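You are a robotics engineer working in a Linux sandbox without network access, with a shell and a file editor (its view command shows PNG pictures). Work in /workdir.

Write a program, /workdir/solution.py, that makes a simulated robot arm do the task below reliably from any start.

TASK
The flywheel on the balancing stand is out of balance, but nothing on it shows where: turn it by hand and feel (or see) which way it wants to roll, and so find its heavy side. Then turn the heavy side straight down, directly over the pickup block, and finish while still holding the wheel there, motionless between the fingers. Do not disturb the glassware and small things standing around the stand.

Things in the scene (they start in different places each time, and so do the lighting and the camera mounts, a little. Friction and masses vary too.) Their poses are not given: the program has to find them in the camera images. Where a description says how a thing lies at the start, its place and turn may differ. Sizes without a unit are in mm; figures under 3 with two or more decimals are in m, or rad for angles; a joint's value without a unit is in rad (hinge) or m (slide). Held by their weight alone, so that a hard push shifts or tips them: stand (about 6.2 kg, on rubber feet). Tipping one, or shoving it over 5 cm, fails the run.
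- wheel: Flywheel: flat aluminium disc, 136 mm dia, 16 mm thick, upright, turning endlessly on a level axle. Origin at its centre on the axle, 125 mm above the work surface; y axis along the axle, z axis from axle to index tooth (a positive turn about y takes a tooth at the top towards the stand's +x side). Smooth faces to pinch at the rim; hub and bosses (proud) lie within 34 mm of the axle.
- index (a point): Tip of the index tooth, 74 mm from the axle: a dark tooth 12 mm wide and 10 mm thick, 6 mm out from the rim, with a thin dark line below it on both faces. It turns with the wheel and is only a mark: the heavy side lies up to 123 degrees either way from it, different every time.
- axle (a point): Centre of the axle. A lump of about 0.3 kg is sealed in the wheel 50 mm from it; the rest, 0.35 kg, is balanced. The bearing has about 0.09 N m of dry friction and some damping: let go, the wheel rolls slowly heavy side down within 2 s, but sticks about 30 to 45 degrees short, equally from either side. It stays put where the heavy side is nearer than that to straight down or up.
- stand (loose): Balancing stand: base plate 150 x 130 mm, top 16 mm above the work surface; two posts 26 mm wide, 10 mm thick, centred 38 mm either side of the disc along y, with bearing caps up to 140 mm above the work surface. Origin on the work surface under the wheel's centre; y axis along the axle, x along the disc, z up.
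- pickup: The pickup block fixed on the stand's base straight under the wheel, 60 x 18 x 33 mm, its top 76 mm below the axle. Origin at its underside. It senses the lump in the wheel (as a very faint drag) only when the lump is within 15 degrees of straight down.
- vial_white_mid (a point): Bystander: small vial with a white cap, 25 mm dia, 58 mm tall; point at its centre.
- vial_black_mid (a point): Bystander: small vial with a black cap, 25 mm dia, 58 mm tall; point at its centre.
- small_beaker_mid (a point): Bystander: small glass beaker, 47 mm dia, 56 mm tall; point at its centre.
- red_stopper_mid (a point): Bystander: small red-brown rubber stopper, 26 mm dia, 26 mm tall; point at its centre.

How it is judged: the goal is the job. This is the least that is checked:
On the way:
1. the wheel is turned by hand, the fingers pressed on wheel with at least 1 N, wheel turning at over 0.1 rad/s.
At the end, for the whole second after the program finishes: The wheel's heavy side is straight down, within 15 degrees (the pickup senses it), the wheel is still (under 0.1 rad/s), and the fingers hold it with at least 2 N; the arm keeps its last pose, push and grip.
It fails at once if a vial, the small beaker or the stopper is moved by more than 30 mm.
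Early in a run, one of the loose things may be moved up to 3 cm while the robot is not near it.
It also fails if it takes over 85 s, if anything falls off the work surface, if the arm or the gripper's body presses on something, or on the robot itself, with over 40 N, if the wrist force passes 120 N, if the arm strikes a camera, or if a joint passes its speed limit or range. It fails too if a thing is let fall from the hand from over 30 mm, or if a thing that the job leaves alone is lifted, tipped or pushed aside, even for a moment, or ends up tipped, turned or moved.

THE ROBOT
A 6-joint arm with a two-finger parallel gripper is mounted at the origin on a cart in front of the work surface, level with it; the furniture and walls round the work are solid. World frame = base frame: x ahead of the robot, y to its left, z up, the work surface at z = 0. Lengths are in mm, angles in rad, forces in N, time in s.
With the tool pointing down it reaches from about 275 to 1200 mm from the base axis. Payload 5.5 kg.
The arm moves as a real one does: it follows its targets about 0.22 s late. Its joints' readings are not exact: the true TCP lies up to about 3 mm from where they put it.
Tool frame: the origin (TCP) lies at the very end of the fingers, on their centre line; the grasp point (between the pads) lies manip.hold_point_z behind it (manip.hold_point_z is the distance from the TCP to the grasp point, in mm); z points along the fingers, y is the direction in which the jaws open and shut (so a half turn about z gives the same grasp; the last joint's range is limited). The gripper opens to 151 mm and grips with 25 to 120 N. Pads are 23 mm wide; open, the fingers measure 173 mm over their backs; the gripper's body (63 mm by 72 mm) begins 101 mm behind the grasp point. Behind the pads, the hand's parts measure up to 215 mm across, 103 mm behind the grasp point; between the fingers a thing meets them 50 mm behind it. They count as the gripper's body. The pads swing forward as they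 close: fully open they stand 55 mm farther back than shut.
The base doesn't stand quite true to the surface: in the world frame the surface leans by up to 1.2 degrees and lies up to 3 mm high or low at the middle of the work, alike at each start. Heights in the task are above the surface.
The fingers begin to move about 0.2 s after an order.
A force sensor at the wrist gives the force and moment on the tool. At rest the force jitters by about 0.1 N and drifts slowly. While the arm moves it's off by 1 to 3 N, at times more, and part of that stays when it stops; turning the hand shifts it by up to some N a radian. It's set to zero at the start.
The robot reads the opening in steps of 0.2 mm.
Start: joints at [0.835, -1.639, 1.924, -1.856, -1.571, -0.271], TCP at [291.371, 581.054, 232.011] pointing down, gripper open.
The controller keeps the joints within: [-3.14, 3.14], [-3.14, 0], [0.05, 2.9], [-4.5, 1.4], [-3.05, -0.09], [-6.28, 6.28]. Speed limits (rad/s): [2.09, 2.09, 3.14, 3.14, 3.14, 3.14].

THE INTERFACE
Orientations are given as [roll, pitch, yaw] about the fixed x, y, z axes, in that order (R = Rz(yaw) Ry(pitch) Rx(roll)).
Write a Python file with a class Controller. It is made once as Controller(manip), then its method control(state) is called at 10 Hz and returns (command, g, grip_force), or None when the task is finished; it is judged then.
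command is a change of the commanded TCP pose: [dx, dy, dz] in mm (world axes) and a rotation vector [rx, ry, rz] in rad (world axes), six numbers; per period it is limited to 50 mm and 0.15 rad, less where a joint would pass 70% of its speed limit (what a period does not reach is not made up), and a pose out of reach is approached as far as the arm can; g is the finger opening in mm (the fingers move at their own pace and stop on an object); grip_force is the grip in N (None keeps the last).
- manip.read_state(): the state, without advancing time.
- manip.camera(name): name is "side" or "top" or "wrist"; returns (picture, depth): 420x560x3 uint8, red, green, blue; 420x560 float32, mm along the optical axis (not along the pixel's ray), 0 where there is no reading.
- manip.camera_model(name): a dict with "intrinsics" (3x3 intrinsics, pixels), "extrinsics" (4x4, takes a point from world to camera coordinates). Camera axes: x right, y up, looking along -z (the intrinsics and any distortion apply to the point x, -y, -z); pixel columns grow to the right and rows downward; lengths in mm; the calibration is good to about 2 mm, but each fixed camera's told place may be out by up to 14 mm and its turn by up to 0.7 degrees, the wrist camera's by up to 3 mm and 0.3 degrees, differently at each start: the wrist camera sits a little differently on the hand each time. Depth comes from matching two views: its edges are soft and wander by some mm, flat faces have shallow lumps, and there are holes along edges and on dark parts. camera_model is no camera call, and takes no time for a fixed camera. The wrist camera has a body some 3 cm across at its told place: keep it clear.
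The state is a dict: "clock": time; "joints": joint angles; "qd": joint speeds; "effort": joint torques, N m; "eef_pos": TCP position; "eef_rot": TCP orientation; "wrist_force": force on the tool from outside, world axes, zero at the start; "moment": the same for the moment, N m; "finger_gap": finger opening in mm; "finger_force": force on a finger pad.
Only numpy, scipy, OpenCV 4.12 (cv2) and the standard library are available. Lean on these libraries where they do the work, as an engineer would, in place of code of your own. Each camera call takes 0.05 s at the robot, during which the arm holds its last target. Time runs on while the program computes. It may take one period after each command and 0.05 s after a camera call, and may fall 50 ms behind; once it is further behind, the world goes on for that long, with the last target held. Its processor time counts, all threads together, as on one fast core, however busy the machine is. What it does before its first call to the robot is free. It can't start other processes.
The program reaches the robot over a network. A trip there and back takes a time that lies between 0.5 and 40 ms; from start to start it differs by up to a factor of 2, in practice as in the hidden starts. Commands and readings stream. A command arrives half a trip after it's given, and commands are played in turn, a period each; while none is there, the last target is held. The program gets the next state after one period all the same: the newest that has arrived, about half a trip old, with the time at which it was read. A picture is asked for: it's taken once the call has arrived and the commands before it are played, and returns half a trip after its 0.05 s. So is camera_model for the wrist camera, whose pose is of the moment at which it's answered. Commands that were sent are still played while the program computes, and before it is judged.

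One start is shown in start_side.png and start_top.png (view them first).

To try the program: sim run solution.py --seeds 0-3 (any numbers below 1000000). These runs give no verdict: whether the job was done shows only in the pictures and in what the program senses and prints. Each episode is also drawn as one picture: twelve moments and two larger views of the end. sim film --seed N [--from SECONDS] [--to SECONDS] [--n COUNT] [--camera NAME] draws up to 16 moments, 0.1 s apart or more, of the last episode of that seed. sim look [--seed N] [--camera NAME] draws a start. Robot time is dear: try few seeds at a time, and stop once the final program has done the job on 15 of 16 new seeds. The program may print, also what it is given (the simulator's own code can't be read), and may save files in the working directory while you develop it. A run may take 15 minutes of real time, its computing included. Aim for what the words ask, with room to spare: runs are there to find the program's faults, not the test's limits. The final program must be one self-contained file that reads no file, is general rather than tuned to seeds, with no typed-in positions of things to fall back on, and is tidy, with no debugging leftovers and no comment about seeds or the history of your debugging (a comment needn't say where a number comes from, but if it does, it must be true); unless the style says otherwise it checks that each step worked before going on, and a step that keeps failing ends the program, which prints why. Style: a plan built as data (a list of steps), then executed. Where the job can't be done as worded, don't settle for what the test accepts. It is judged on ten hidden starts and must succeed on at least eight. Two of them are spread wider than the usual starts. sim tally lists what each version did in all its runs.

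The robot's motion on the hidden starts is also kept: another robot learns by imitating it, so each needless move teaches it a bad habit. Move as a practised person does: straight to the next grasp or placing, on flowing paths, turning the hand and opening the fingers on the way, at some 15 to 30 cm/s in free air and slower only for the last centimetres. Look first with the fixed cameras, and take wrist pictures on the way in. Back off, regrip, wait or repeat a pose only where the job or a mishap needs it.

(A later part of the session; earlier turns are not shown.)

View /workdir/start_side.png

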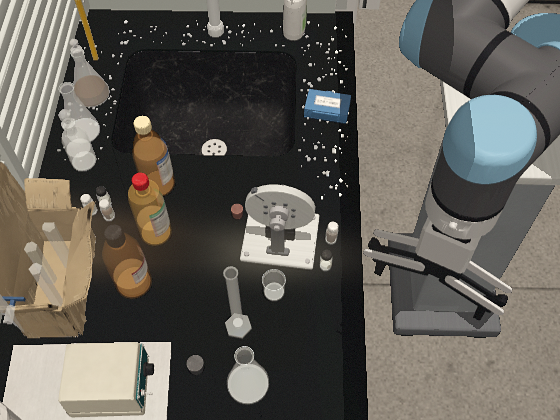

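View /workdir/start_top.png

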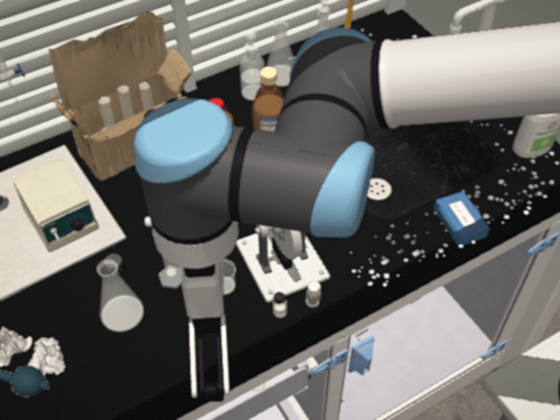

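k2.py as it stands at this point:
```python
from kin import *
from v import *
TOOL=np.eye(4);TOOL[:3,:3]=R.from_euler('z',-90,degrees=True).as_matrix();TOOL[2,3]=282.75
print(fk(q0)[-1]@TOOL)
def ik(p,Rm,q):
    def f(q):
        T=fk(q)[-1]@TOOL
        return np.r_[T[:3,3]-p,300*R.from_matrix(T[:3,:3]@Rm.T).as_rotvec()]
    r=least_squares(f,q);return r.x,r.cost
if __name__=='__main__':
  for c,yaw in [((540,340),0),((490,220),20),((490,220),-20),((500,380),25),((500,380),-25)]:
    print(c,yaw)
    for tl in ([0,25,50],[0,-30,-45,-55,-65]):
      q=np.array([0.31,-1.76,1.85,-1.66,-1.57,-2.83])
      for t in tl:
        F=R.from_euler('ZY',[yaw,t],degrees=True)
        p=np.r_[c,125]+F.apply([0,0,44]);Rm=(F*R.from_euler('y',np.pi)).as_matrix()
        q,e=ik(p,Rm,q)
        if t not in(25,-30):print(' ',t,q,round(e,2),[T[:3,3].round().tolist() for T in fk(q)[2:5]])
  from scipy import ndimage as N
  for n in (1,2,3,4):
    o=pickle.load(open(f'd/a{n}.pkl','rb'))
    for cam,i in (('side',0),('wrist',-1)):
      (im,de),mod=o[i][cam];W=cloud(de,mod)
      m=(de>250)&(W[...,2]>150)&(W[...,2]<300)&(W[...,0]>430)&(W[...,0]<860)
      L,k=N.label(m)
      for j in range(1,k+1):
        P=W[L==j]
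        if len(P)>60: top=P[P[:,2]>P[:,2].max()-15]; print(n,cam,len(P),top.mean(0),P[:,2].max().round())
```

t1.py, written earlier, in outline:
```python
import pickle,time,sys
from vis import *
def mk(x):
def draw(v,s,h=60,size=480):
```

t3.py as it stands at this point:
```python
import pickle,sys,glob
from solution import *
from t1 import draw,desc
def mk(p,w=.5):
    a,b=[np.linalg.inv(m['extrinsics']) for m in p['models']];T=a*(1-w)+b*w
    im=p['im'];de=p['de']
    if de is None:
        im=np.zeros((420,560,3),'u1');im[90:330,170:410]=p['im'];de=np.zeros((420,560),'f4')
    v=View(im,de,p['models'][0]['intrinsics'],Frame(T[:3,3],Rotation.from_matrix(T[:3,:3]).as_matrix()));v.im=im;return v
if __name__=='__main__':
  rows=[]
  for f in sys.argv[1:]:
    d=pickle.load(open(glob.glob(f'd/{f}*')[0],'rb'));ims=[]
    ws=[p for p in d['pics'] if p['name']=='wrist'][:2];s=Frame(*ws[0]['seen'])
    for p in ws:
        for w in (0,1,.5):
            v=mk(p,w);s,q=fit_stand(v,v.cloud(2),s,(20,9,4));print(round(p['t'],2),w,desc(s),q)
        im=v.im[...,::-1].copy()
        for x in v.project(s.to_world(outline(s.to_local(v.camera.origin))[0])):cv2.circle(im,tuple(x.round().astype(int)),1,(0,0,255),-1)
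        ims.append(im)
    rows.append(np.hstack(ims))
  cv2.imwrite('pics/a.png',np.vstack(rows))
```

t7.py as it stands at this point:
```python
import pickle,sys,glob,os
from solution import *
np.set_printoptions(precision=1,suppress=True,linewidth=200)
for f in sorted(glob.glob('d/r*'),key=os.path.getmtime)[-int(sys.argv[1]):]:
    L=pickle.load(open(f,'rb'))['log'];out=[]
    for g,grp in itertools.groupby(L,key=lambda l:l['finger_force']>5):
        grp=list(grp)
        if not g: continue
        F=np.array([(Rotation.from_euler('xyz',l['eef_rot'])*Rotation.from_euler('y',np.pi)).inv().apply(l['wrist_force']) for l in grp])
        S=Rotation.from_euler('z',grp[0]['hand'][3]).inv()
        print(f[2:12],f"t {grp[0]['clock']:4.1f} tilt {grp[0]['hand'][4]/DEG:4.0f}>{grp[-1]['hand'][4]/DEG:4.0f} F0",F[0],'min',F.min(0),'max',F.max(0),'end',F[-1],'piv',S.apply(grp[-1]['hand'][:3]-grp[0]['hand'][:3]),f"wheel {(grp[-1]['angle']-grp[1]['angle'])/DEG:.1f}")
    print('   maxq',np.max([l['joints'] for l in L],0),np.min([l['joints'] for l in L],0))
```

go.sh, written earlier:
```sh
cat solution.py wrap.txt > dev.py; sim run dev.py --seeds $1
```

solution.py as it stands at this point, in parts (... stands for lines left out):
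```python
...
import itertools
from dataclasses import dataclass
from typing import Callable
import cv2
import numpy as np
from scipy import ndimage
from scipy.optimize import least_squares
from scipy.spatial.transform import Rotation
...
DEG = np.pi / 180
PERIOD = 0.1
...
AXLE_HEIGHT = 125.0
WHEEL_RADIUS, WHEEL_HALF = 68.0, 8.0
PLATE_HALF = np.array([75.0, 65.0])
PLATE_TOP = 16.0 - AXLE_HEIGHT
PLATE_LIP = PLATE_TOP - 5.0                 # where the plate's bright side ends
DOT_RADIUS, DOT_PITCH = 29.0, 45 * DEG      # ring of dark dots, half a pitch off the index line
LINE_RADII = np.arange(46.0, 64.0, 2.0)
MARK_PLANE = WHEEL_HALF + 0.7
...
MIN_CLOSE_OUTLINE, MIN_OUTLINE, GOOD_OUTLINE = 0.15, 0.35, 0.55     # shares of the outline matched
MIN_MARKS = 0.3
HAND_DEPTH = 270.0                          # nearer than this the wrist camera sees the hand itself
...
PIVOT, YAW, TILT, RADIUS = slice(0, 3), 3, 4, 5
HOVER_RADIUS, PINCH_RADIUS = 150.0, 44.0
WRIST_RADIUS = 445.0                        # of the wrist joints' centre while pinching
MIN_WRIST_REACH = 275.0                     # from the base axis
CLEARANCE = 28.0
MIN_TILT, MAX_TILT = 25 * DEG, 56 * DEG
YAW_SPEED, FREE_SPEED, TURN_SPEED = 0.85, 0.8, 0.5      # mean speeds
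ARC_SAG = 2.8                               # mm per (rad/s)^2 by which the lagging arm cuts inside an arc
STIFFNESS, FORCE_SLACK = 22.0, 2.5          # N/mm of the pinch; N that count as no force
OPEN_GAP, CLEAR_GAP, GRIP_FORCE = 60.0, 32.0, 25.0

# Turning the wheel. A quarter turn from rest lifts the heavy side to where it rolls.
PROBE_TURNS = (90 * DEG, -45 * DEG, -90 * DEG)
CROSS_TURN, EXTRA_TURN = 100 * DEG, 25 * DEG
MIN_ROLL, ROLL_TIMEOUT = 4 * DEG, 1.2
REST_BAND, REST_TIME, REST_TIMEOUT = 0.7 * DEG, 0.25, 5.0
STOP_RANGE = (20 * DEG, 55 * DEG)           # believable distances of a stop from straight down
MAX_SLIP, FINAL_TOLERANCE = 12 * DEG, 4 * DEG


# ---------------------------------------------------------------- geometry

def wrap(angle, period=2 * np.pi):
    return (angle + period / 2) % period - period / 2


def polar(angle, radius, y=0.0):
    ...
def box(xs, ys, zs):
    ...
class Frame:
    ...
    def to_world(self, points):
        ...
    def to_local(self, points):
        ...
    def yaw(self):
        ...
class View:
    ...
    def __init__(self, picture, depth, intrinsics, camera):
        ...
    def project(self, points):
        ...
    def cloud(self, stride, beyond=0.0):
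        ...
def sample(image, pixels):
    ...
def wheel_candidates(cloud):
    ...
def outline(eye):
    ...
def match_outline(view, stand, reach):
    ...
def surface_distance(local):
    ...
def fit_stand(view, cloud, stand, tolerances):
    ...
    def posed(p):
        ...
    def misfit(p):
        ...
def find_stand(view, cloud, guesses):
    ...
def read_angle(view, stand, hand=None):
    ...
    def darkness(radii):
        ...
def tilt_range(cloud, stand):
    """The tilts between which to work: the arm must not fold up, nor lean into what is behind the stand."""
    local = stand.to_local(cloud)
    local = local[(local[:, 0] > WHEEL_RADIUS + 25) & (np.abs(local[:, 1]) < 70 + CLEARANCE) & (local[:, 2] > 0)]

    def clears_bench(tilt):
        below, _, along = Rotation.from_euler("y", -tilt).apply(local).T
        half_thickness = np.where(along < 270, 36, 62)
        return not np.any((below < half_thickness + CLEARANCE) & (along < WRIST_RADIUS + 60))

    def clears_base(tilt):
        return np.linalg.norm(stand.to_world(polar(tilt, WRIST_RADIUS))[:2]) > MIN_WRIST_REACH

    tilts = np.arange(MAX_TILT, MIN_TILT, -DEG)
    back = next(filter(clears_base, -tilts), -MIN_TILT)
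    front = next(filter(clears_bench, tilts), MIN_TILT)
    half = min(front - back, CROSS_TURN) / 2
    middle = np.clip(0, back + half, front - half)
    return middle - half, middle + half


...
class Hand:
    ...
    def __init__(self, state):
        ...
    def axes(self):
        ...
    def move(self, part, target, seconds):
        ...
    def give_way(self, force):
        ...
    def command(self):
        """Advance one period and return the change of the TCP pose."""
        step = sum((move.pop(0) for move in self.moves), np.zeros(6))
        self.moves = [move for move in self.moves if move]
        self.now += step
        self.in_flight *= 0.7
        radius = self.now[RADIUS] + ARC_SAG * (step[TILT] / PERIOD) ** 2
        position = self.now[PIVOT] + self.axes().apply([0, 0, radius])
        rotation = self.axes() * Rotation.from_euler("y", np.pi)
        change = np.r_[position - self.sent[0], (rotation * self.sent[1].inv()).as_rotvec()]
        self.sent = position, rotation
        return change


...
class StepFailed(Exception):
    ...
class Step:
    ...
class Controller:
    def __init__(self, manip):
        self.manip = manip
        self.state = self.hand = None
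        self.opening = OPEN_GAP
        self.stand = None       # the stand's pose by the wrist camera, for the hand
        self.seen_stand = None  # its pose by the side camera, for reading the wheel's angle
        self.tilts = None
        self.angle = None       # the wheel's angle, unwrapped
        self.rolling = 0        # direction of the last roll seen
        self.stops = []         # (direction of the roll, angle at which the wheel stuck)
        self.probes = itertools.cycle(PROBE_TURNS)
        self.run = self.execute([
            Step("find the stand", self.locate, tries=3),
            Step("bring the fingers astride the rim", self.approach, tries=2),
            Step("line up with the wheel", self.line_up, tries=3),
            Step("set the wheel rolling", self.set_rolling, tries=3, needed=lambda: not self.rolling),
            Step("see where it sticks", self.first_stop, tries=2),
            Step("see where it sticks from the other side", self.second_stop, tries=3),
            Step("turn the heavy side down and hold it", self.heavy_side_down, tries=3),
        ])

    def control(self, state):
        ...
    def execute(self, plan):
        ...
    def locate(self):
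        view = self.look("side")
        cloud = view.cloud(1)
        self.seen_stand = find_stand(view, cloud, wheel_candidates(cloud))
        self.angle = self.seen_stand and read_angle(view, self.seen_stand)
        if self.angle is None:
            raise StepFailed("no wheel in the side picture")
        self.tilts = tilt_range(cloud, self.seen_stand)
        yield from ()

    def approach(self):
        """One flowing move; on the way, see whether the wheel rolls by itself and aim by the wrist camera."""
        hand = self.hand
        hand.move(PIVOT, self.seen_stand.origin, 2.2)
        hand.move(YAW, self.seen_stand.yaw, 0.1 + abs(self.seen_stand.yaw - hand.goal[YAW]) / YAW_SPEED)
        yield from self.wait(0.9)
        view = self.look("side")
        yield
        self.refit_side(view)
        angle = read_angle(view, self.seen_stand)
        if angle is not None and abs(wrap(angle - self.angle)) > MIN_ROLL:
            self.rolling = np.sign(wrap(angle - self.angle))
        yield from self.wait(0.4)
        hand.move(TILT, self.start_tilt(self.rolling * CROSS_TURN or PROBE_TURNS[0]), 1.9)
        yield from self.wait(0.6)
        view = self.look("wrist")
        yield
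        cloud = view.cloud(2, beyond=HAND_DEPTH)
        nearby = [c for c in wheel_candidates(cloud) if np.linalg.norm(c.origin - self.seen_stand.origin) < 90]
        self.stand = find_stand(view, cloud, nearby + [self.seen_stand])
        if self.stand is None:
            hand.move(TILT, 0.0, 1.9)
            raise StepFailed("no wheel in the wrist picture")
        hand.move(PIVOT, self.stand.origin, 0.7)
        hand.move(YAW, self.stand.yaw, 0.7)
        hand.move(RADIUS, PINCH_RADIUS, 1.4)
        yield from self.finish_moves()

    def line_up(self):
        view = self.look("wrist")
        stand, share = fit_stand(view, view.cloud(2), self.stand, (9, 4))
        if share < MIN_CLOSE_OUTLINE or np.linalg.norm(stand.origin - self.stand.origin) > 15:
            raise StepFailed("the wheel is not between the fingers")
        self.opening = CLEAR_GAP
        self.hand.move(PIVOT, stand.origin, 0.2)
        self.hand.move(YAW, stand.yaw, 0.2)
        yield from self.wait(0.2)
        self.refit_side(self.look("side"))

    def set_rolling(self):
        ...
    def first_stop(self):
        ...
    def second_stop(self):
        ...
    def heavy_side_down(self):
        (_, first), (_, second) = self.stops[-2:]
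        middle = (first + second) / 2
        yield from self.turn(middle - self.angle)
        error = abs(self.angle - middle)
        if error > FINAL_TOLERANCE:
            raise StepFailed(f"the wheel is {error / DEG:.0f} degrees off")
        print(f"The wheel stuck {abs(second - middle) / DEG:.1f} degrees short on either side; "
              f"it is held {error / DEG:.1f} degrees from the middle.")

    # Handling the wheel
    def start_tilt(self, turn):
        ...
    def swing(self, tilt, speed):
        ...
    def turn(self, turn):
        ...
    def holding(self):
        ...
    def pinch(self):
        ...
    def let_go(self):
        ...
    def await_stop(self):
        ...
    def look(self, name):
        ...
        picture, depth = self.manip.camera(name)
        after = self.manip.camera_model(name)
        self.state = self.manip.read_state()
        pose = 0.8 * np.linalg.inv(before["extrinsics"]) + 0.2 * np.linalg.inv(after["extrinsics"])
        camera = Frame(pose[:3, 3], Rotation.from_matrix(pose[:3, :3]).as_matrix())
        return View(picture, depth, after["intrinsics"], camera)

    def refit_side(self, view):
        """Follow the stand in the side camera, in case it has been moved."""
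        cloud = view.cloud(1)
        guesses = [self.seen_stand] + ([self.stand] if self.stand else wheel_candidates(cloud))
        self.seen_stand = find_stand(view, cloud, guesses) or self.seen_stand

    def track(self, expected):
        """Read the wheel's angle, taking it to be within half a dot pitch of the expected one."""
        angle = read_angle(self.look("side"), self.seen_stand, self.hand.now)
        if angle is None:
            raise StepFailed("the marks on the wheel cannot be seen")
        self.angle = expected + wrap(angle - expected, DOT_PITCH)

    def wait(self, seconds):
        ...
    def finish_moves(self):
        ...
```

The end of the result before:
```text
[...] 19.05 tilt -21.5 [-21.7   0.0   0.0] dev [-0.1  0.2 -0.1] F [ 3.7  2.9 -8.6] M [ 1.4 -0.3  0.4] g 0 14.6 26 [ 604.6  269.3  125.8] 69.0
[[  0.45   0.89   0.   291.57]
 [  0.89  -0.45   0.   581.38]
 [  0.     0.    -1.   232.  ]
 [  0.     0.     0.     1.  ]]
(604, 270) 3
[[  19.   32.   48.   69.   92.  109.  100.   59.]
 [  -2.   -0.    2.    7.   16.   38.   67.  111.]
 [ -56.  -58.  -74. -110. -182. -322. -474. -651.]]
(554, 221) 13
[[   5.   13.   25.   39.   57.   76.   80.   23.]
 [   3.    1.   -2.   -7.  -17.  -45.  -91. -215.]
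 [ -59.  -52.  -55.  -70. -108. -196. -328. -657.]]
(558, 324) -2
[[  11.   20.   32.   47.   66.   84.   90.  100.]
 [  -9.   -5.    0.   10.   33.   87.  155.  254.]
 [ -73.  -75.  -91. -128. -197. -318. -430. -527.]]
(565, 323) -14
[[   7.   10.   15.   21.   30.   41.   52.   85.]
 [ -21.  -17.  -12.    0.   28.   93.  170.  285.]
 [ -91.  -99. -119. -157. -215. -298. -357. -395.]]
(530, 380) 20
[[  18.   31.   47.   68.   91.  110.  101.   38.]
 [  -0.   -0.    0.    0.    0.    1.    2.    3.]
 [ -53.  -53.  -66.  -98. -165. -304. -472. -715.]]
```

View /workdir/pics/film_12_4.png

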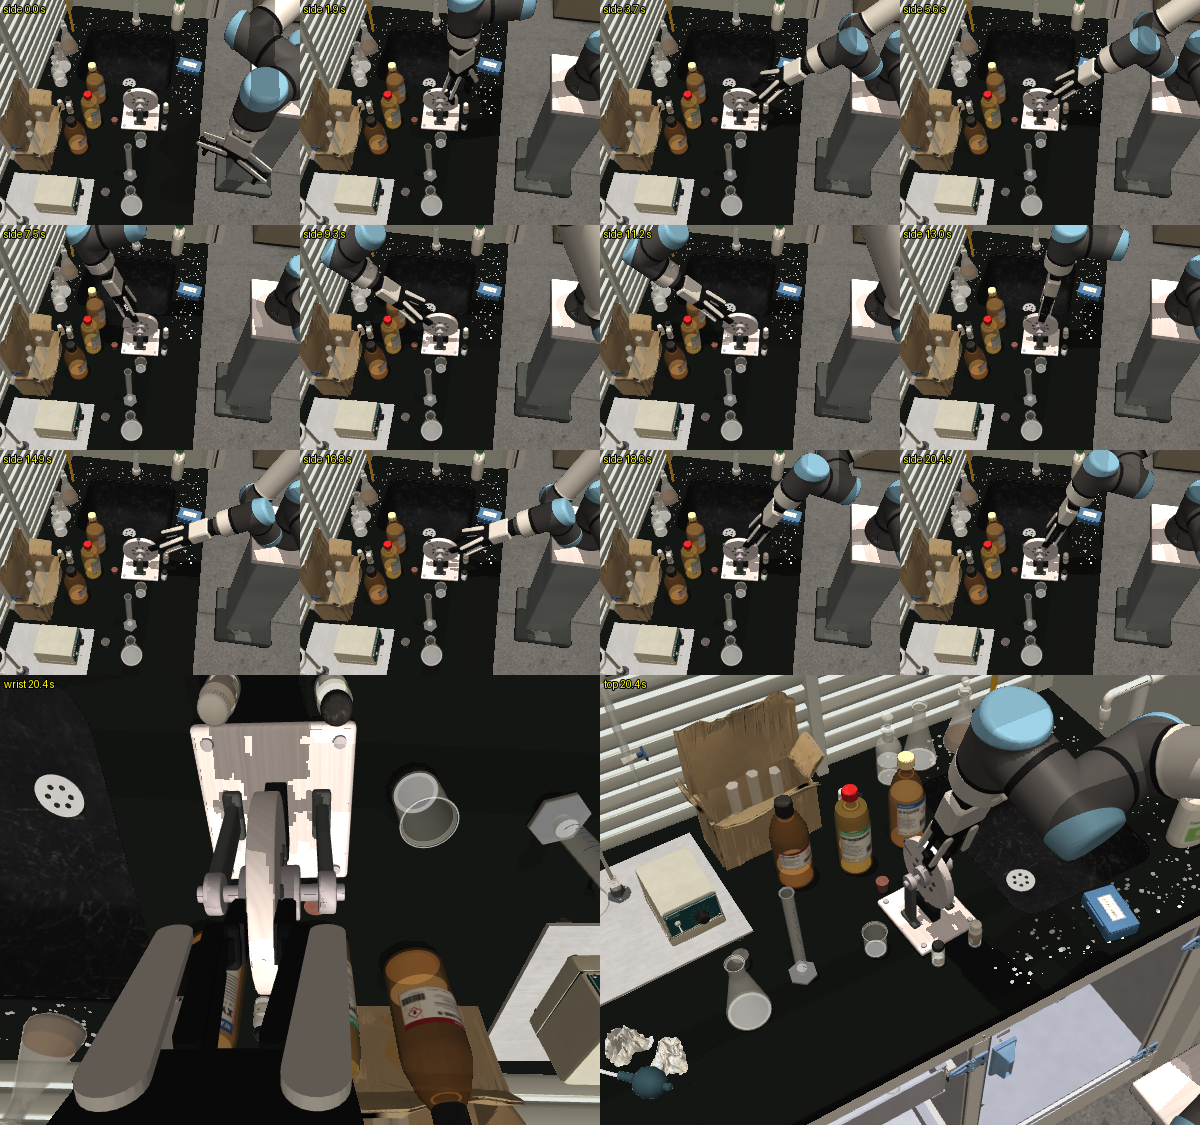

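```bash
cd /workdir; python3 - <<'E'
s=open('solution.py').read()
s=s.replace("ARC_SAG = 2.8                               # mm per (rad/s)^2 by which the lagging arm cuts inside an arc\n",
"""SAG_TILTS = np.array([-55, -40, -30, -15, 0, 15, 45]) * DEG
SAG = (9.5, 6.5, 4.5, 2.7, 1.7, 1.2, 1.0)   # mm per (rad/s)^2 by which the lagging arm cuts inside an arc
""")
s=s.replace("ARC_SAG * (step","np.interp(self.now[TILT], SAG_TILTS, SAG) * (step")
s=s.replace("STOP_RANGE = (20","STOP_RANGE = (24")
s=s.replace("WHEEL_RADIUS + 25)","WHEEL_RADIUS + 45)")
s=s.replace("        self.tilts = None\n","        self.bench = None       # side-camera cloud from before the arm came over the bench\n        self.tilts = None\n")
s=s.replace('''        self.tilts = tilt_range(cloud, self.seen_stand)
        yield from ()''','''        self.bench = view.cloud(2)
        yield from ()''')
s=s.replace('''        self.refit_side(view)
        angle''','''        cloud = view.cloud(1)
        self.follow_stand(view, cloud, wheel_candidates(cloud))
        angle''')
s=s.replace('''        self.refit_side(self.look("side"))
''','''        view = self.look("side")
        around = [Frame(stand.origin + shift, stand.axes) for shift in box((0, -18, 18), (0, -18, 18), [0])]
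        self.follow_stand(view, view.cloud(1), around)
''')
a=s.index("    def refit_side");b=s.index("    def track(")
s=s[:a]+'''    def follow_stand(self, view, cloud, guesses):
        """Find the stand again in the side camera: where it was or, if it has been moved, from the guesses."""
        stand = find_stand(view, cloud, [self.seen_stand] + guesses)
        if stand is None:
            raise StepFailed("the side camera has lost the stand")
        if self.tilts is None or np.linalg.norm(stand.origin - self.seen_stand.origin) > 6:
            self.tilts = tilt_range(self.bench, stand)
        self.seen_stand = stand

'''+s[b:]
open('solution.py','w').write(s)
E
cat > k4.py <<'E'
from k2 import *
import pickle, solution as S, t3, glob
o=pickle.load(open('d/a1.pkl','rb'))
from t1 import mk
v=mk(o[0]['side']);cl=v.cloud(2);cl=cl[cl[:,0]>680]
def seg(a,b,c,d):
    t=np.linspace(0,1,15)[:,None];return np.min(np.linalg.norm((a+t*(b-a))[:,None]-(c+t*(d-c))[None],axis=-1))
for x in (520,560,620):
 for y in (180,280,380):
  for yaw in (-28,0,28):
    st=S.Frame(np.array([x,y,125.]),R.from_euler('z',yaw,degrees=True).as_matrix());b,f=S.tilt_range(cl,st)
    n=int(np.ceil((0.4+(f-b)/0.8)/.1));ts=f+(b-f)*(1-np.cos(np.linspace(0,np.pi,n+1)))/2
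    q=np.array([0.2,-1.1,1.5,-1.1,-1.5,-3]);Q=[]
    for t in ts:
        F=R.from_euler('ZY',[np.radians(yaw),t]);q,_=ik(st.origin+F.apply([0,0,44]),(F*R.from_euler('y',np.pi)).as_matrix(),q);Q.append(q)
    Q=np.array(Q);T=fk(q);ax=T[0][:3,2];sh=T[0][:3,3]
    ua=(sh+176*ax,T[1][:3,3]+176*ax)
    w=[T[2][:3,3],T[3][:3,3],T[4][:3,3]]
    print(x,y,yaw,np.degrees([b,f]).round(),'q',q,'speed',(np.abs(np.diff(Q,axis=0))/.1/[2.09,2.09,3.14,3.14,3.14,3.14]).max().round(2),'upper',round(min(seg(*ua,w[0],w[1]),seg(*ua,w[1],w[2]))),'shoulder',round(min(seg(sh,ua[0],w[0],w[1]),seg(sh,ua[0],w[1],w[2]))))
E
python3 k4.py
cat > t8.py <<'E'
from t3 import *
import os,time
rng=np.random.default_rng(0)
for f in sorted(glob.glob('d/r*'),key=os.path.getmtime)[-4:]:
    P=pickle.load(open(f,'rb'))['pics'];v=mk(P[4]);cl=v.cloud(1);s=Frame(*P[4]['seen']);w=Frame(P[4]['hand'][:3],Rotation.from_euler('z',P[4]['hand'][3]).as_matrix())
    print(f,fit_stand(v,cl,s,(24,12,6,4))[1]);e=[]
    for a in np.arange(8)*np.pi/4:
        old=Frame(s.origin+30*np.array([np.cos(a),np.sin(a),0]),s.axes)
        r=find_stand(v,cl,[old]+[Frame(w.origin+d,w.axes) for d in box((0,-18,18),(0,-18,18),[0])])
        e.append(r and round(float(np.linalg.norm(r.origin-s.origin)),1))
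    print(e)
E
python3 t8.py
```

```text
[[  0.45   0.89   0.   291.57]
 [  0.89  -0.45   0.   581.38]
 [  0.     0.    -1.   232.  ]
 [  0.     0.     0.     1.  ]]
520 180 -28 [-50.  50.] q [ 0.55 -1.75  2.61 -2.98 -2.29 -2.31] speed 0.33 upper 288 shoulder 311
520 180 0 [-44.  53.] q [ 0.03 -2.14  2.77 -2.96 -1.59 -3.12] speed 0.36 upper 208 shoulder 222
520 180 28 [-39.  56.] q [-0.5  -2.35  2.7  -2.34 -1.02 -4.01] speed 0.38 upper 245 shoulder 263
520 280 -28 [-50.  50.] q [ 0.74 -1.62  2.47 -2.79 -2.38 -2.07] speed 0.3 upper 357 shoulder 394
520 280 0 [-50.  50.] q [ 0.45 -1.81  2.73 -3.31 -1.91 -2.84] speed 0.41 upper 230 shoulder 247
520 280 28 [-45.  55.] q [-0.18 -2.19  2.77 -2.82 -1.12 -3.65] speed 0.37 upper 206 shoulder 220
520 380 -28 [-50.  50.] q [ 0.88 -1.5   2.3  -2.61 -2.42 -1.88] speed 0.3 upper 425 shoulder 483
520 380 0 [-50.  50.] q [ 0.7  -1.64  2.58 -3.25 -2.09 -2.64] speed 0.4 upper 304 shoulder 330
520 380 28 [-50.  50.] q [ 0.19 -1.86  2.76 -3.32 -1.35 -3.33] speed 0.42 upper 212 shoulder 227
560 180 -28 [-50.  50.] q [ 0.5  -1.68  2.58 -3.05 -2.26 -2.37] speed 0.34 upper 307 shoulder 333
560 180 0 [-50.  50.] q [ 0.03 -1.95  2.81 -3.3  -1.59 -3.12] speed 0.4 upper 189 shoulder 202
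560 180 28 [-46.  51.] q [-0.56 -2.25  2.76 -2.55 -0.9  -4.02] speed 0.36 upper 212 shoulder 227
560 280 -28 [-50.  50.] q [ 0.69 -1.57  2.43 -2.86 -2.36 -2.14] speed 0.31 upper 372 shoulder 412
560 280 0 [-50.  50.] q [ 0.39 -1.74  2.69 -3.35 -1.87 -2.88] speed 0.42 upper 251 shoulder 270
560 280 28 [-50.  50.] q [-0.22 -2.02  2.8  -3.09 -1.05 -3.64] speed 0.38 upper 190 shoulder 204
560 380 -28 [-50.  50.] q [ 0.83 -1.46  2.28 -2.68 -2.41 -1.96] speed 0.29 upper 436 shoulder 498
560 380 0 [-50.  50.] q [ 0.64 -1.59  2.55 -3.29 -2.04 -2.7 ] speed 0.42 upper 320 shoulder 349
560 380 28 [-52.  48.] q [ 0.16 -1.75  2.74 -3.44 -1.31 -3.35] speed 0.44 upper 224 shoulder 241
620 180 -28 [-56.  36.] q [ 0.48 -1.49  2.54 -3.31 -2.33 -2.45] speed 0.38 upper 324 shoulder 353
620 180 0 [-56.  42.] q [ 0.02 -1.66  2.79 -3.68 -1.59 -3.13] speed 0.47 upper 197 shoulder 211
620 180 28 [-56.  40.] q [-0.6  -1.93  2.83 -3.07 -0.74 -3.97] speed 0.35 upper 175 shoulder 187
620 280 -28 [-56.  38.] q [ 0.66 -1.42  2.4  -3.09 -2.43 -2.24] speed 0.33 upper 385 shoulder 429
620 280 0 [-56.  42.] q [ 0.36 -1.54  2.67 -3.65 -1.86 -2.94] speed 0.48 upper 261 shoulder 281
620 280 28 [-56.  43.] q [-0.24 -1.72  2.79 -3.48 -0.99 -3.6 ] speed 0.41 upper 195 shoulder 209
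620 380 -28 [-55.  45.] q [ 0.79 -1.35  2.25 -2.85 -2.47 -2.05] speed 0.3 upper 446 shoulder 514
620 380 0 [-56.  43.] q [ 0.59 -1.43  2.53 -3.55 -2.05 -2.78] speed 0.46 upper 330 shoulder 360
620 380 28 [-54.  46.] q [ 0.12 -1.6   2.68 -3.55 -1.27 -3.37] speed 0.46 upper 257 shoulder 276
d/r16673_893.pkl 0.8125
[0.5, 0.3, 0.6, 0.6, 0.7, 0.6, 0.5, 0.3]
d/r16693_929.pkl 0.8203125
[0.1, 0.1, 0.1, 0.1, 0.1, 0.1, 0.2, 0.1]
d/r16700_10.pkl 0.8064516129032258
[0.4, 0.3, 0.3, 0.2, 0.4, 0.3, 0.3, 0.4]
d/r16707_209.pkl 0.7480916030534351
[3.2, 3.4, 3.5, 3.6, 3.3, 3.3, 2.9, 2.7]
```

```bash
cd /workdir; python3 - <<'E'
s=open('solution.py').read()
s=s.replace('''        error = abs(self.angle - middle)
        if error > FINAL_TOLERANCE:
            raise StepFailed(f"the wheel is {error / DEG:.0f} degrees off")
''','''        error = abs(self.angle - middle)
        if error > FINAL_TOLERANCE:
            raise StepFailed(f"the wheel is {error / DEG:.0f} degrees off")
        yield from self.wait(0.2)
        if not self.holding() or np.abs(self.state["qd"]).max() > STILL_SPEED:
            raise StepFailed("the wheel is not held still")
''')
s=s.replace("MAX_SLIP, FINAL_TOLERANCE = 12 * DEG, 4 * DEG\n","MAX_SLIP, FINAL_TOLERANCE = 12 * DEG, 4 * DEG\nSTILL_SPEED = 0.03                          # of any joint, at the end\n")
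open('solution.py','w').write(s)
s=open('wrap.txt').read()
s=s.replace("'hand', s.hand.now.round(2))","'hand', s.hand.now.round(1).tolist(), 'yaw', round(s.hand.now[3] / DEG), 'seen', [p['seen'][0].round().tolist() for p in (s.pics[1], s.pics[2], s.pics[-1])], 'stops', [(int(d), round(a / DEG, 1)) for d, a in s.stops])")
open('wrap.txt','w').write(s)
E
rm d/r*; bash go.sh 10-15; python3 t7.py 6
```

```text
seed 10: ran (14.83 s, 0.07 s of it while the program computed)
  peaks (forces smoothed over 0.04 s; joint_speed as a share of its limit): {'wrist_N': 14.84, 'joint_speed': 0.52}
  printed:
    The wheel stuck 38.5 degrees short on either side; it is held 0.5 degrees from the middle.
    r16902_941 tilts [-50.  50.] hand [552.3, 264.0, 124.0, -0.4, 0.2, 44.0] yaw -25 seen [[548.0, 282.0, 119.0], [549.0, 282.0, 119.0], [548.0, 283.0, 120.0]] stops [(1, np.float64(54.5)), (-1, np.float64(131.5))]
seed 11: ran (15.05 s, 0.05 s of it while the program computed)
  peaks (forces smoothed over 0.04 s; joint_speed as a share of its limit): {'wrist_N': 26.52, 'joint_speed': 0.5}
  printed:
    The wheel stuck 36.0 degrees short on either side; it is held 1.0 degrees from the middle.
    r16952_857 tilts [-50.  50.] hand [529.5, 367.5, 123.1, -0.0, -0.2, 44.0] yaw -2 seen [[546.0, 368.0, 134.0], [546.0, 368.0, 135.0], [546.0, 369.0, 135.0]] stops [(-1, np.float64(-70.0)), (1, np.float64(-142.0))]
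seed 12: ran (20.64 s, 0.1 s of it while the program computed)
  peaks (forces smoothed over 0.04 s; joint_speed as a share of its limit): {'wrist_N': 23.85, 'joint_speed': 0.53}
  printed:
    The wheel stuck 33.3 degrees short on either side; it is held 0.8 degrees from the middle.
    r16942_103 tilts [-50.  50.] hand [522.7, 266.7, 125.2, -0.1, -0.3, 44.0] yaw -5 seen [[526.0, 269.0, 126.0], [526.0, 270.0, 128.0], [526.0, 271.0, 128.0]] stops [(-1, np.float64(103.5)), (1, np.float64(37.0))]
seed 13: ran (14.6 s, 0.07 s of it while the program computed)
  peaks (forces smoothed over 0.04 s; joint_speed as a share of its limit): {'wrist_N': 24.04, 'joint_speed': 0.56}
  printed:
    The wheel stuck 32.0 degrees short on either side; it is held 1.0 degrees from the middle.
    r16906_847 tilts [-54.  46.] hand [601.3, 212.7, 127.1, -0.1, 0.2, 44.0] yaw -8 seen [[592.0, 210.0, 127.0], [592.0, 209.0, 127.0], [591.0, 210.0, 127.0]] stops [(1, np.float64(79.0)), (-1, np.float64(143.0))]
seed 14: ran (20.81 s, 0.07 s of it while the program computed)
  peaks (forces smoothed over 0.04 s; joint_speed as a share of its limit): {'wrist_N': 21.56, 'joint_speed': 0.49}
  printed:
    The wheel stuck 36.0 degrees short on either side; it is held 1.0 degrees from the middle.
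    r17019_369 tilts [-49.  49.] hand [515.9, 328.7, 126.0, 0.6, -0.2, 44.0] yaw 34 seen [[527.0, 322.0, 119.0], [526.0, 322.0, 119.0], [527.0, 322.0, 119.0]] stops [(-1, np.float64(119.5)), (1, np.float64(47.5))]
seed 15: ran (20.79 s, 0.13 s of it while the program computed)
  peaks (forces smoothed over 0.04 s; joint_speed as a share of its limit): {'wrist_N': 17.74, 'joint_speed': 0.53}
  printed:
    The wheel stuck 36.5 degrees short on either side; it is held 0.5 degrees from the middle.
    r17091_778 tilts [-50.  50.] hand [575.6, 298.3, 126.7, -0.0, -0.2, 44.0] yaw -3 seen [[568.0, 305.0, 123.0], [568.0, 305.0, 122.0], [567.0, 306.0, 124.0]] stops [(-1, np.float64(115.0)), (1, np.float64(42.0))]
seed 10 drawn, picture: /workdir/pics/film_18_10.png
seed 11 drawn, picture: /workdir/pics/film_18_11.png
seed 12 drawn, picture: /workdir/pics/film_18_12.png
seed 13 drawn, picture: /workdir/pics/film_18_13.png
seed 14 drawn, picture: /workdir/pics/film_18_14.png
seed 15 drawn, picture: /workdir/pics/film_18_15.png
6 run
r16902_941 t  5.0 tilt  -50>  50 F0 [-0.3 12.3  8.8] min [ -3.7   1.8 -13. ] max [-0.1 12.3  8.8] end [-0.6  3.7 -9.3] piv [-1.   1.3 -1.1] wheel 77.5
r16902_941 t 11.1 tilt   50>  12 F0 [-0.7  3.4  2.5] min [-1.8 -1.3  2.5] max [0.2 3.6 9.3] end [ 0.2 -0.2  6.3] piv [0.3 0.1 0.9] wheel -38.5
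   maxq [ 0.8 -1.1  2.5 -1.2 -1.3 -0.3] [-0.1 -1.9  1.6 -3.  -2.3 -2.9]
r16906_847 t  5.0 tilt  -54>  46 F0 [  2.5 -22.1  18.9] min [ -2.5 -22.1   5.2] max [ 2.5  3.  19.6] end [2.3 2.8 6.3] piv [-0.3 -1.7  2.2] wheel 64.0
r16906_847 t 11.1 tilt   46>  14 F0 [-0.4  3.2  3.5] min [-0.4  0.8 -5.6] max [1.2 3.6 4.6] end [ 0.7  1.  -3. ] piv [-0.   0.1 -0.1] wheel -32.5
   maxq [ 0.8 -1.1  2.7 -1.1 -1.5 -0.3] [-0.  -2.   1.4 -3.5 -1.9 -3. ]
r16942_103 t  4.8 tilt  -40>  50 F0 [-0.8 -3.4 10.2] min [-8.5 -5.4  5. ] max [-0.3  7.9 15.1] end [-6.1  6.1  5. ] piv [0.1 0.5 2.1] wheel 65.5
r16942_103 t 10.8 tilt   50> -50 F0 [-1.1  7.3  4. ] min [ -1.1  -7.5 -12.6] max [3.  7.3 4.1] end [ 0.7 -3.3 -5.3] piv [ 0.9 -0.2 -1.1] wheel -66.5
r16942_103 t 17.1 tilt  -50> -17 F0 [ 0.2 -5.9 12. ] min [ -4.1 -11.2  -0.8] max [ 0.7  2.2 21.2] end [ 0.7  2.2 -0.8] piv [-0.7 -0.6  0.9] wheel 31.5
   maxq [ 0.8 -1.1  2.7 -1.1 -1.4 -0.3] [ 0.1 -2.1  1.5 -3.3 -2.  -3. ]
r16952_857 t  5.0 tilt   50> -50 F0 [ -0.4 -17.7  12.3] min [ -1.  -17.7  -6. ] max [ 9.9 -0.2 12.7] end [ 9.5 -0.2 -4. ] piv [ 0.5 -1.8  1.3] wheel -72.0
r16952_857 t 11.4 tilt  -50> -14 F0 [-0.8  0.7  7.2] min [-6.5 -9.1  1.3] max [-0.   2.4 24.7] end [-2.2  2.3  1.3] piv [-0.7 -0.3  1. ] wheel 36.5
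   maxq [ 0.8 -1.   2.6 -1.1 -1.4 -0.3] [ 0.2 -1.8  1.4 -3.3 -2.1 -3. ]
r17019_369 t  4.8 tilt  -41>  49 F0 [-1.5 -5.1  7.6] min [ -3.2  -5.2 -10.7] max [0.4 8.5 7.6] end [-3.2  6.3 -7.9] piv [-0.6  0.8 -1.5] wheel 71.0
r17019_369 t 10.8 tilt   49> -49 F0 [-0.8  8.7  5.2] min [-0.8 -9.9  3.5] max [ 5.1  8.7 20.3] end [ 5.  -9.4  3.5] piv [-0.9 -0.3  1.9] wheel -72.0
r17019_369 t 17.2 tilt  -49> -13 F0 [ -1.9 -10.3  13.4] min [ -2.1 -10.3 -15.3] max [ 2.   0.9 13.4] end [-1.2  0.5  2.6] piv [ 0.2 -0.3 -0.4] wheel 33.5
   maxq [ 0.8 -1.   2.8 -1.1 -1.1 -0.3] [-0.1 -2.2  1.4 -3.  -1.7 -3.7]
r17091_778 t  4.8 tilt  -40>  50 F0 [-0.8 13.4  9.6] min [-4.3  5.6  4.2] max [-0.8 13.4 11.7] end [-1.8  8.3  4.2] piv [0.  2.6 1.2] wheel 72.5
r17091_778 t 10.8 tilt   50> -50 F0 [-1.2  9.2  4.3] min [-2.5 -8.3 -8.8] max [0.  9.2 4.6] end [-0.7 -2.6 -4.7] piv [ 0.4 -0.2 -0.2] wheel -72.5
r17091_778 t 17.2 tilt  -50> -14 F0 [-0.2 -4.9 10.7] min [-3.  -9.  -5.1] max [ 2.6  3.3 15.8] end [ 2.6  3.  -3.9] piv [-0.4 -0.4  0.5] wheel 35.0
   maxq [ 0.8 -1.   2.6 -1.1 -1.4 -0.3] [ 0.1 -1.9  1.4 -3.3 -2.  -3. ]
```

View /workdir/pics/film_18_14.png

```bash
cd /workdir; python3 - <<'E'
import pickle,glob,numpy as np
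L=pickle.load(open(glob.glob('d/r17019*')[0],'rb'))['log'][:50]
t=np.array([l['clock'] for l in L]);p=np.array([l['eef_pos'] for l in L])
print([(round(float(a),1),int(b)) for a,b in zip(t[1:],np.linalg.norm(np.diff(p,axis=0),axis=1)/np.maximum(np.diff(t),.01))])
E
sed -i 's/np.abs(local\[:, 1\]) < 70 + CLEARANCE/np.abs(local[:, 1]) < 60 + CLEARANCE/' solution.py
sed 's/^MIN_TILT, MAX_TILT = .*/MIN_TILT, MAX_TILT = 25 * DEG, 33 * DEG/' solution.py | cat - wrap.txt > dev.py; sim run dev.py --seeds 14-15
```

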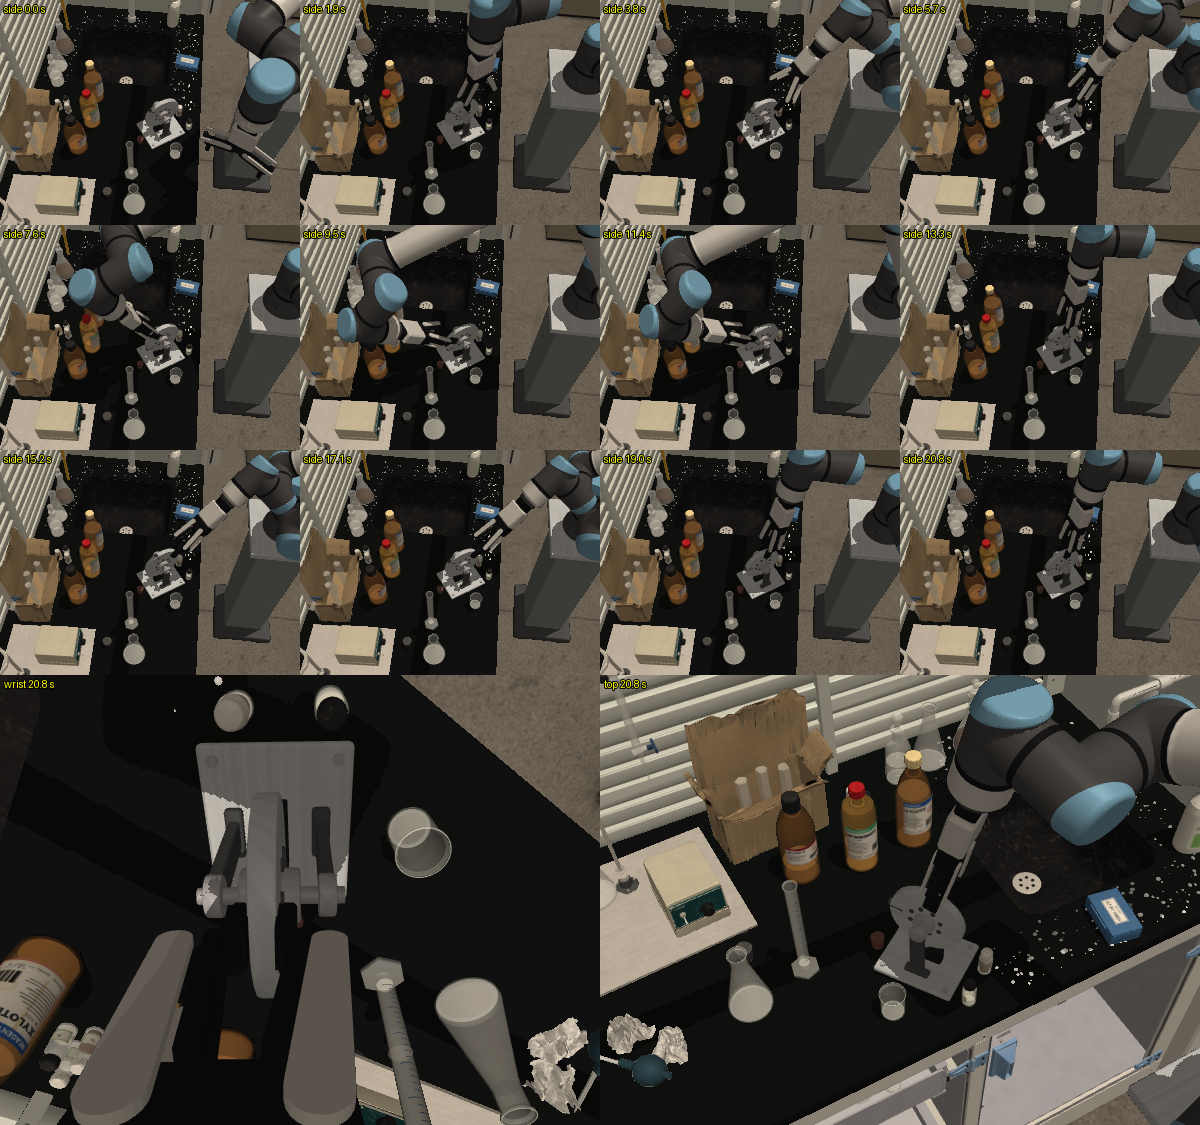

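```text
[(0.2, 0), (0.3, 6), (0.4, 24), (0.5, 51), (0.6, 81), (0.7, 112), (0.8, 142), (0.9, 168), (1.0, 192), (1.2, 195), (1.3, 181), (1.4, 211), (1.5, 232), (1.6, 240), (1.7, 239), (1.8, 229), (1.9, 210), (2.0, 182), (2.1, 149), (2.2, 116), (2.4, 74), (2.5, 49), (2.6, 60), (2.7, 78), (2.8, 93), (2.9, 103), (3.0, 110), (3.1, 115), (3.2, 121), (3.3, 124), (3.4, 122), (3.5, 113), (3.6, 99), (3.7, 82), (3.8, 62), (3.9, 41), (4.0, 21), (4.1, 9), (4.2, 3), (4.3, 2), (4.5, 5), (4.6, 3), (4.7, 1), (4.8, 7), (4.9, 0), (5.0, 0), (5.1, 0), (5.2, 2), (5.3, 5)]
seed 14: ran (36.12 s, 0.07 s of it while the program computed)
  peaks (forces smoothed over 0.04 s; joint_speed as a share of its limit): {'wrist_N': 19.08, 'joint_speed': 0.49}
  printed:
    Try 1 to set the wheel rolling: the wheel stayed where it was let go.
    Try 2 to set the wheel rolling: the wheel stayed where it was let go.
    Try 1 to see where it sticks from the other side: the wheel stayed where it was let go.
    The wheel stuck 35.0 degrees short on either side; it is held 2.0 degrees from the middle.
    r17327_369 tilts [-33.  33.] hand [516.0, 329.9, 127.3, 0.6, -0.0, 44.0] yaw 34 seen [[527.0, 322.0, 119.0], [526.0, 323.0, 120.0], [527.0, 322.0, 119.0]] stops [(1, np.float64(47.5)), (-1, np.float64(117.5))]
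seed 15: ran (36.16 s, 0.05 s of it while the program computed)
  peaks (forces smoothed over 0.04 s; joint_speed as a share of its limit): {'wrist_N': 14.99, 'joint_speed': 0.53}
  printed:
    Try 1 to set the wheel rolling: the wheel stayed where it was let go.
    Try 2 to set the wheel rolling: the wheel stayed where it was let go.
    Try 1 to see where it sticks from the other side: the wheel stayed where it was let go.
    The wheel stuck 36.5 degrees short on either side; it is held 0.5 degrees from the middle.
    r17428_778 tilts [-33.  33.] hand [575.8, 299.2, 127.3, -0.0, -0.1, 44.0] yaw -3 seen [[568.0, 305.0, 123.0], [568.0, 305.0, 123.0], [567.0, 306.0, 124.0]] stops [(1, np.float64(42.0)), (-1, np.float64(115.0))]
seed 14 drawn, picture: /workdir/pics/film_20_14.png
seed 15 drawn, picture: /workdir/pics/film_20_15.png
2 run
```

```bash
cd /workdir; sed -i 's/        yield from ()$/        yield from ()   # this step needs no motion/' solution.py
cat > t9.py <<'E'
from t3 import *
import solution as S
g=S.ndimage.gaussian_filter1d;last={}
def spy(*a,**k): last['s']=g(*a,**k);return last['s']
S.ndimage.gaussian_filter1d=spy
for f in sorted(glob.glob('d/r*')):
    P=pickle.load(open(f,'rb'))['pics'];pk=[];ra=[]
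    for p in P[5:]:
        read_angle(mk(p),Frame(*p['seen']),p['hand']);s=last['s'];m=np.roll(s,-s.argmax()).reshape(8,90).max(0)
        pk.append(m[0]);ra.append(m[20:70].max()/m[0])
    w=mk(P[3]);c=fit_stand(w,w.cloud(2),Frame(P[3]['hand'][:3],Rotation.from_euler('z',P[3]['hand'][3]).as_matrix()),(9,4))
    v=mk(P[4]);print(f,len(pk),'min peak %.2f worst rival %.2f'%(min(pk),max(ra)),'close share %.2f shift %.1f'%(c[1],np.linalg.norm(c[0].origin-P[3]['hand'][:3])),'side share %.2f'%fit_stand(v,v.cloud(1),Frame(*P[4]['seen']),(24,12,6,4))[1])
E
python3 t9.py
```

```text
d/r16902_941.pkl 35 min peak 1.61 worst rival 0.14 close share 0.42 shift 2.3 side share 0.76
d/r16906_847.pkl 35 min peak 2.36 worst rival 0.30 close share 0.42 shift 3.0 side share 0.78
d/r16942_103.pkl 59 min peak 3.00 worst rival 0.13 close share 0.68 shift 2.1 side share 0.74
d/r16952_857.pkl 41 min peak 1.68 worst rival 0.12 close share 0.40 shift 4.2 side share 0.78
d/r17019_369.pkl 62 min peak 1.69 worst rival 0.20 close share 0.54 shift 1.4 side share 0.71
d/r17091_778.pkl 62 min peak 2.42 worst rival 0.10 close share 0.60 shift 2.5 side share 0.78
d/r17327_369.pkl 138 min peak 1.70 worst rival 0.12 close share 0.62 shift 1.8 side share 0.70
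d/r17428_778.pkl 141 min peak 2.17 worst rival 0.16 close share 0.64 shift 2.0 side share 0.74
```

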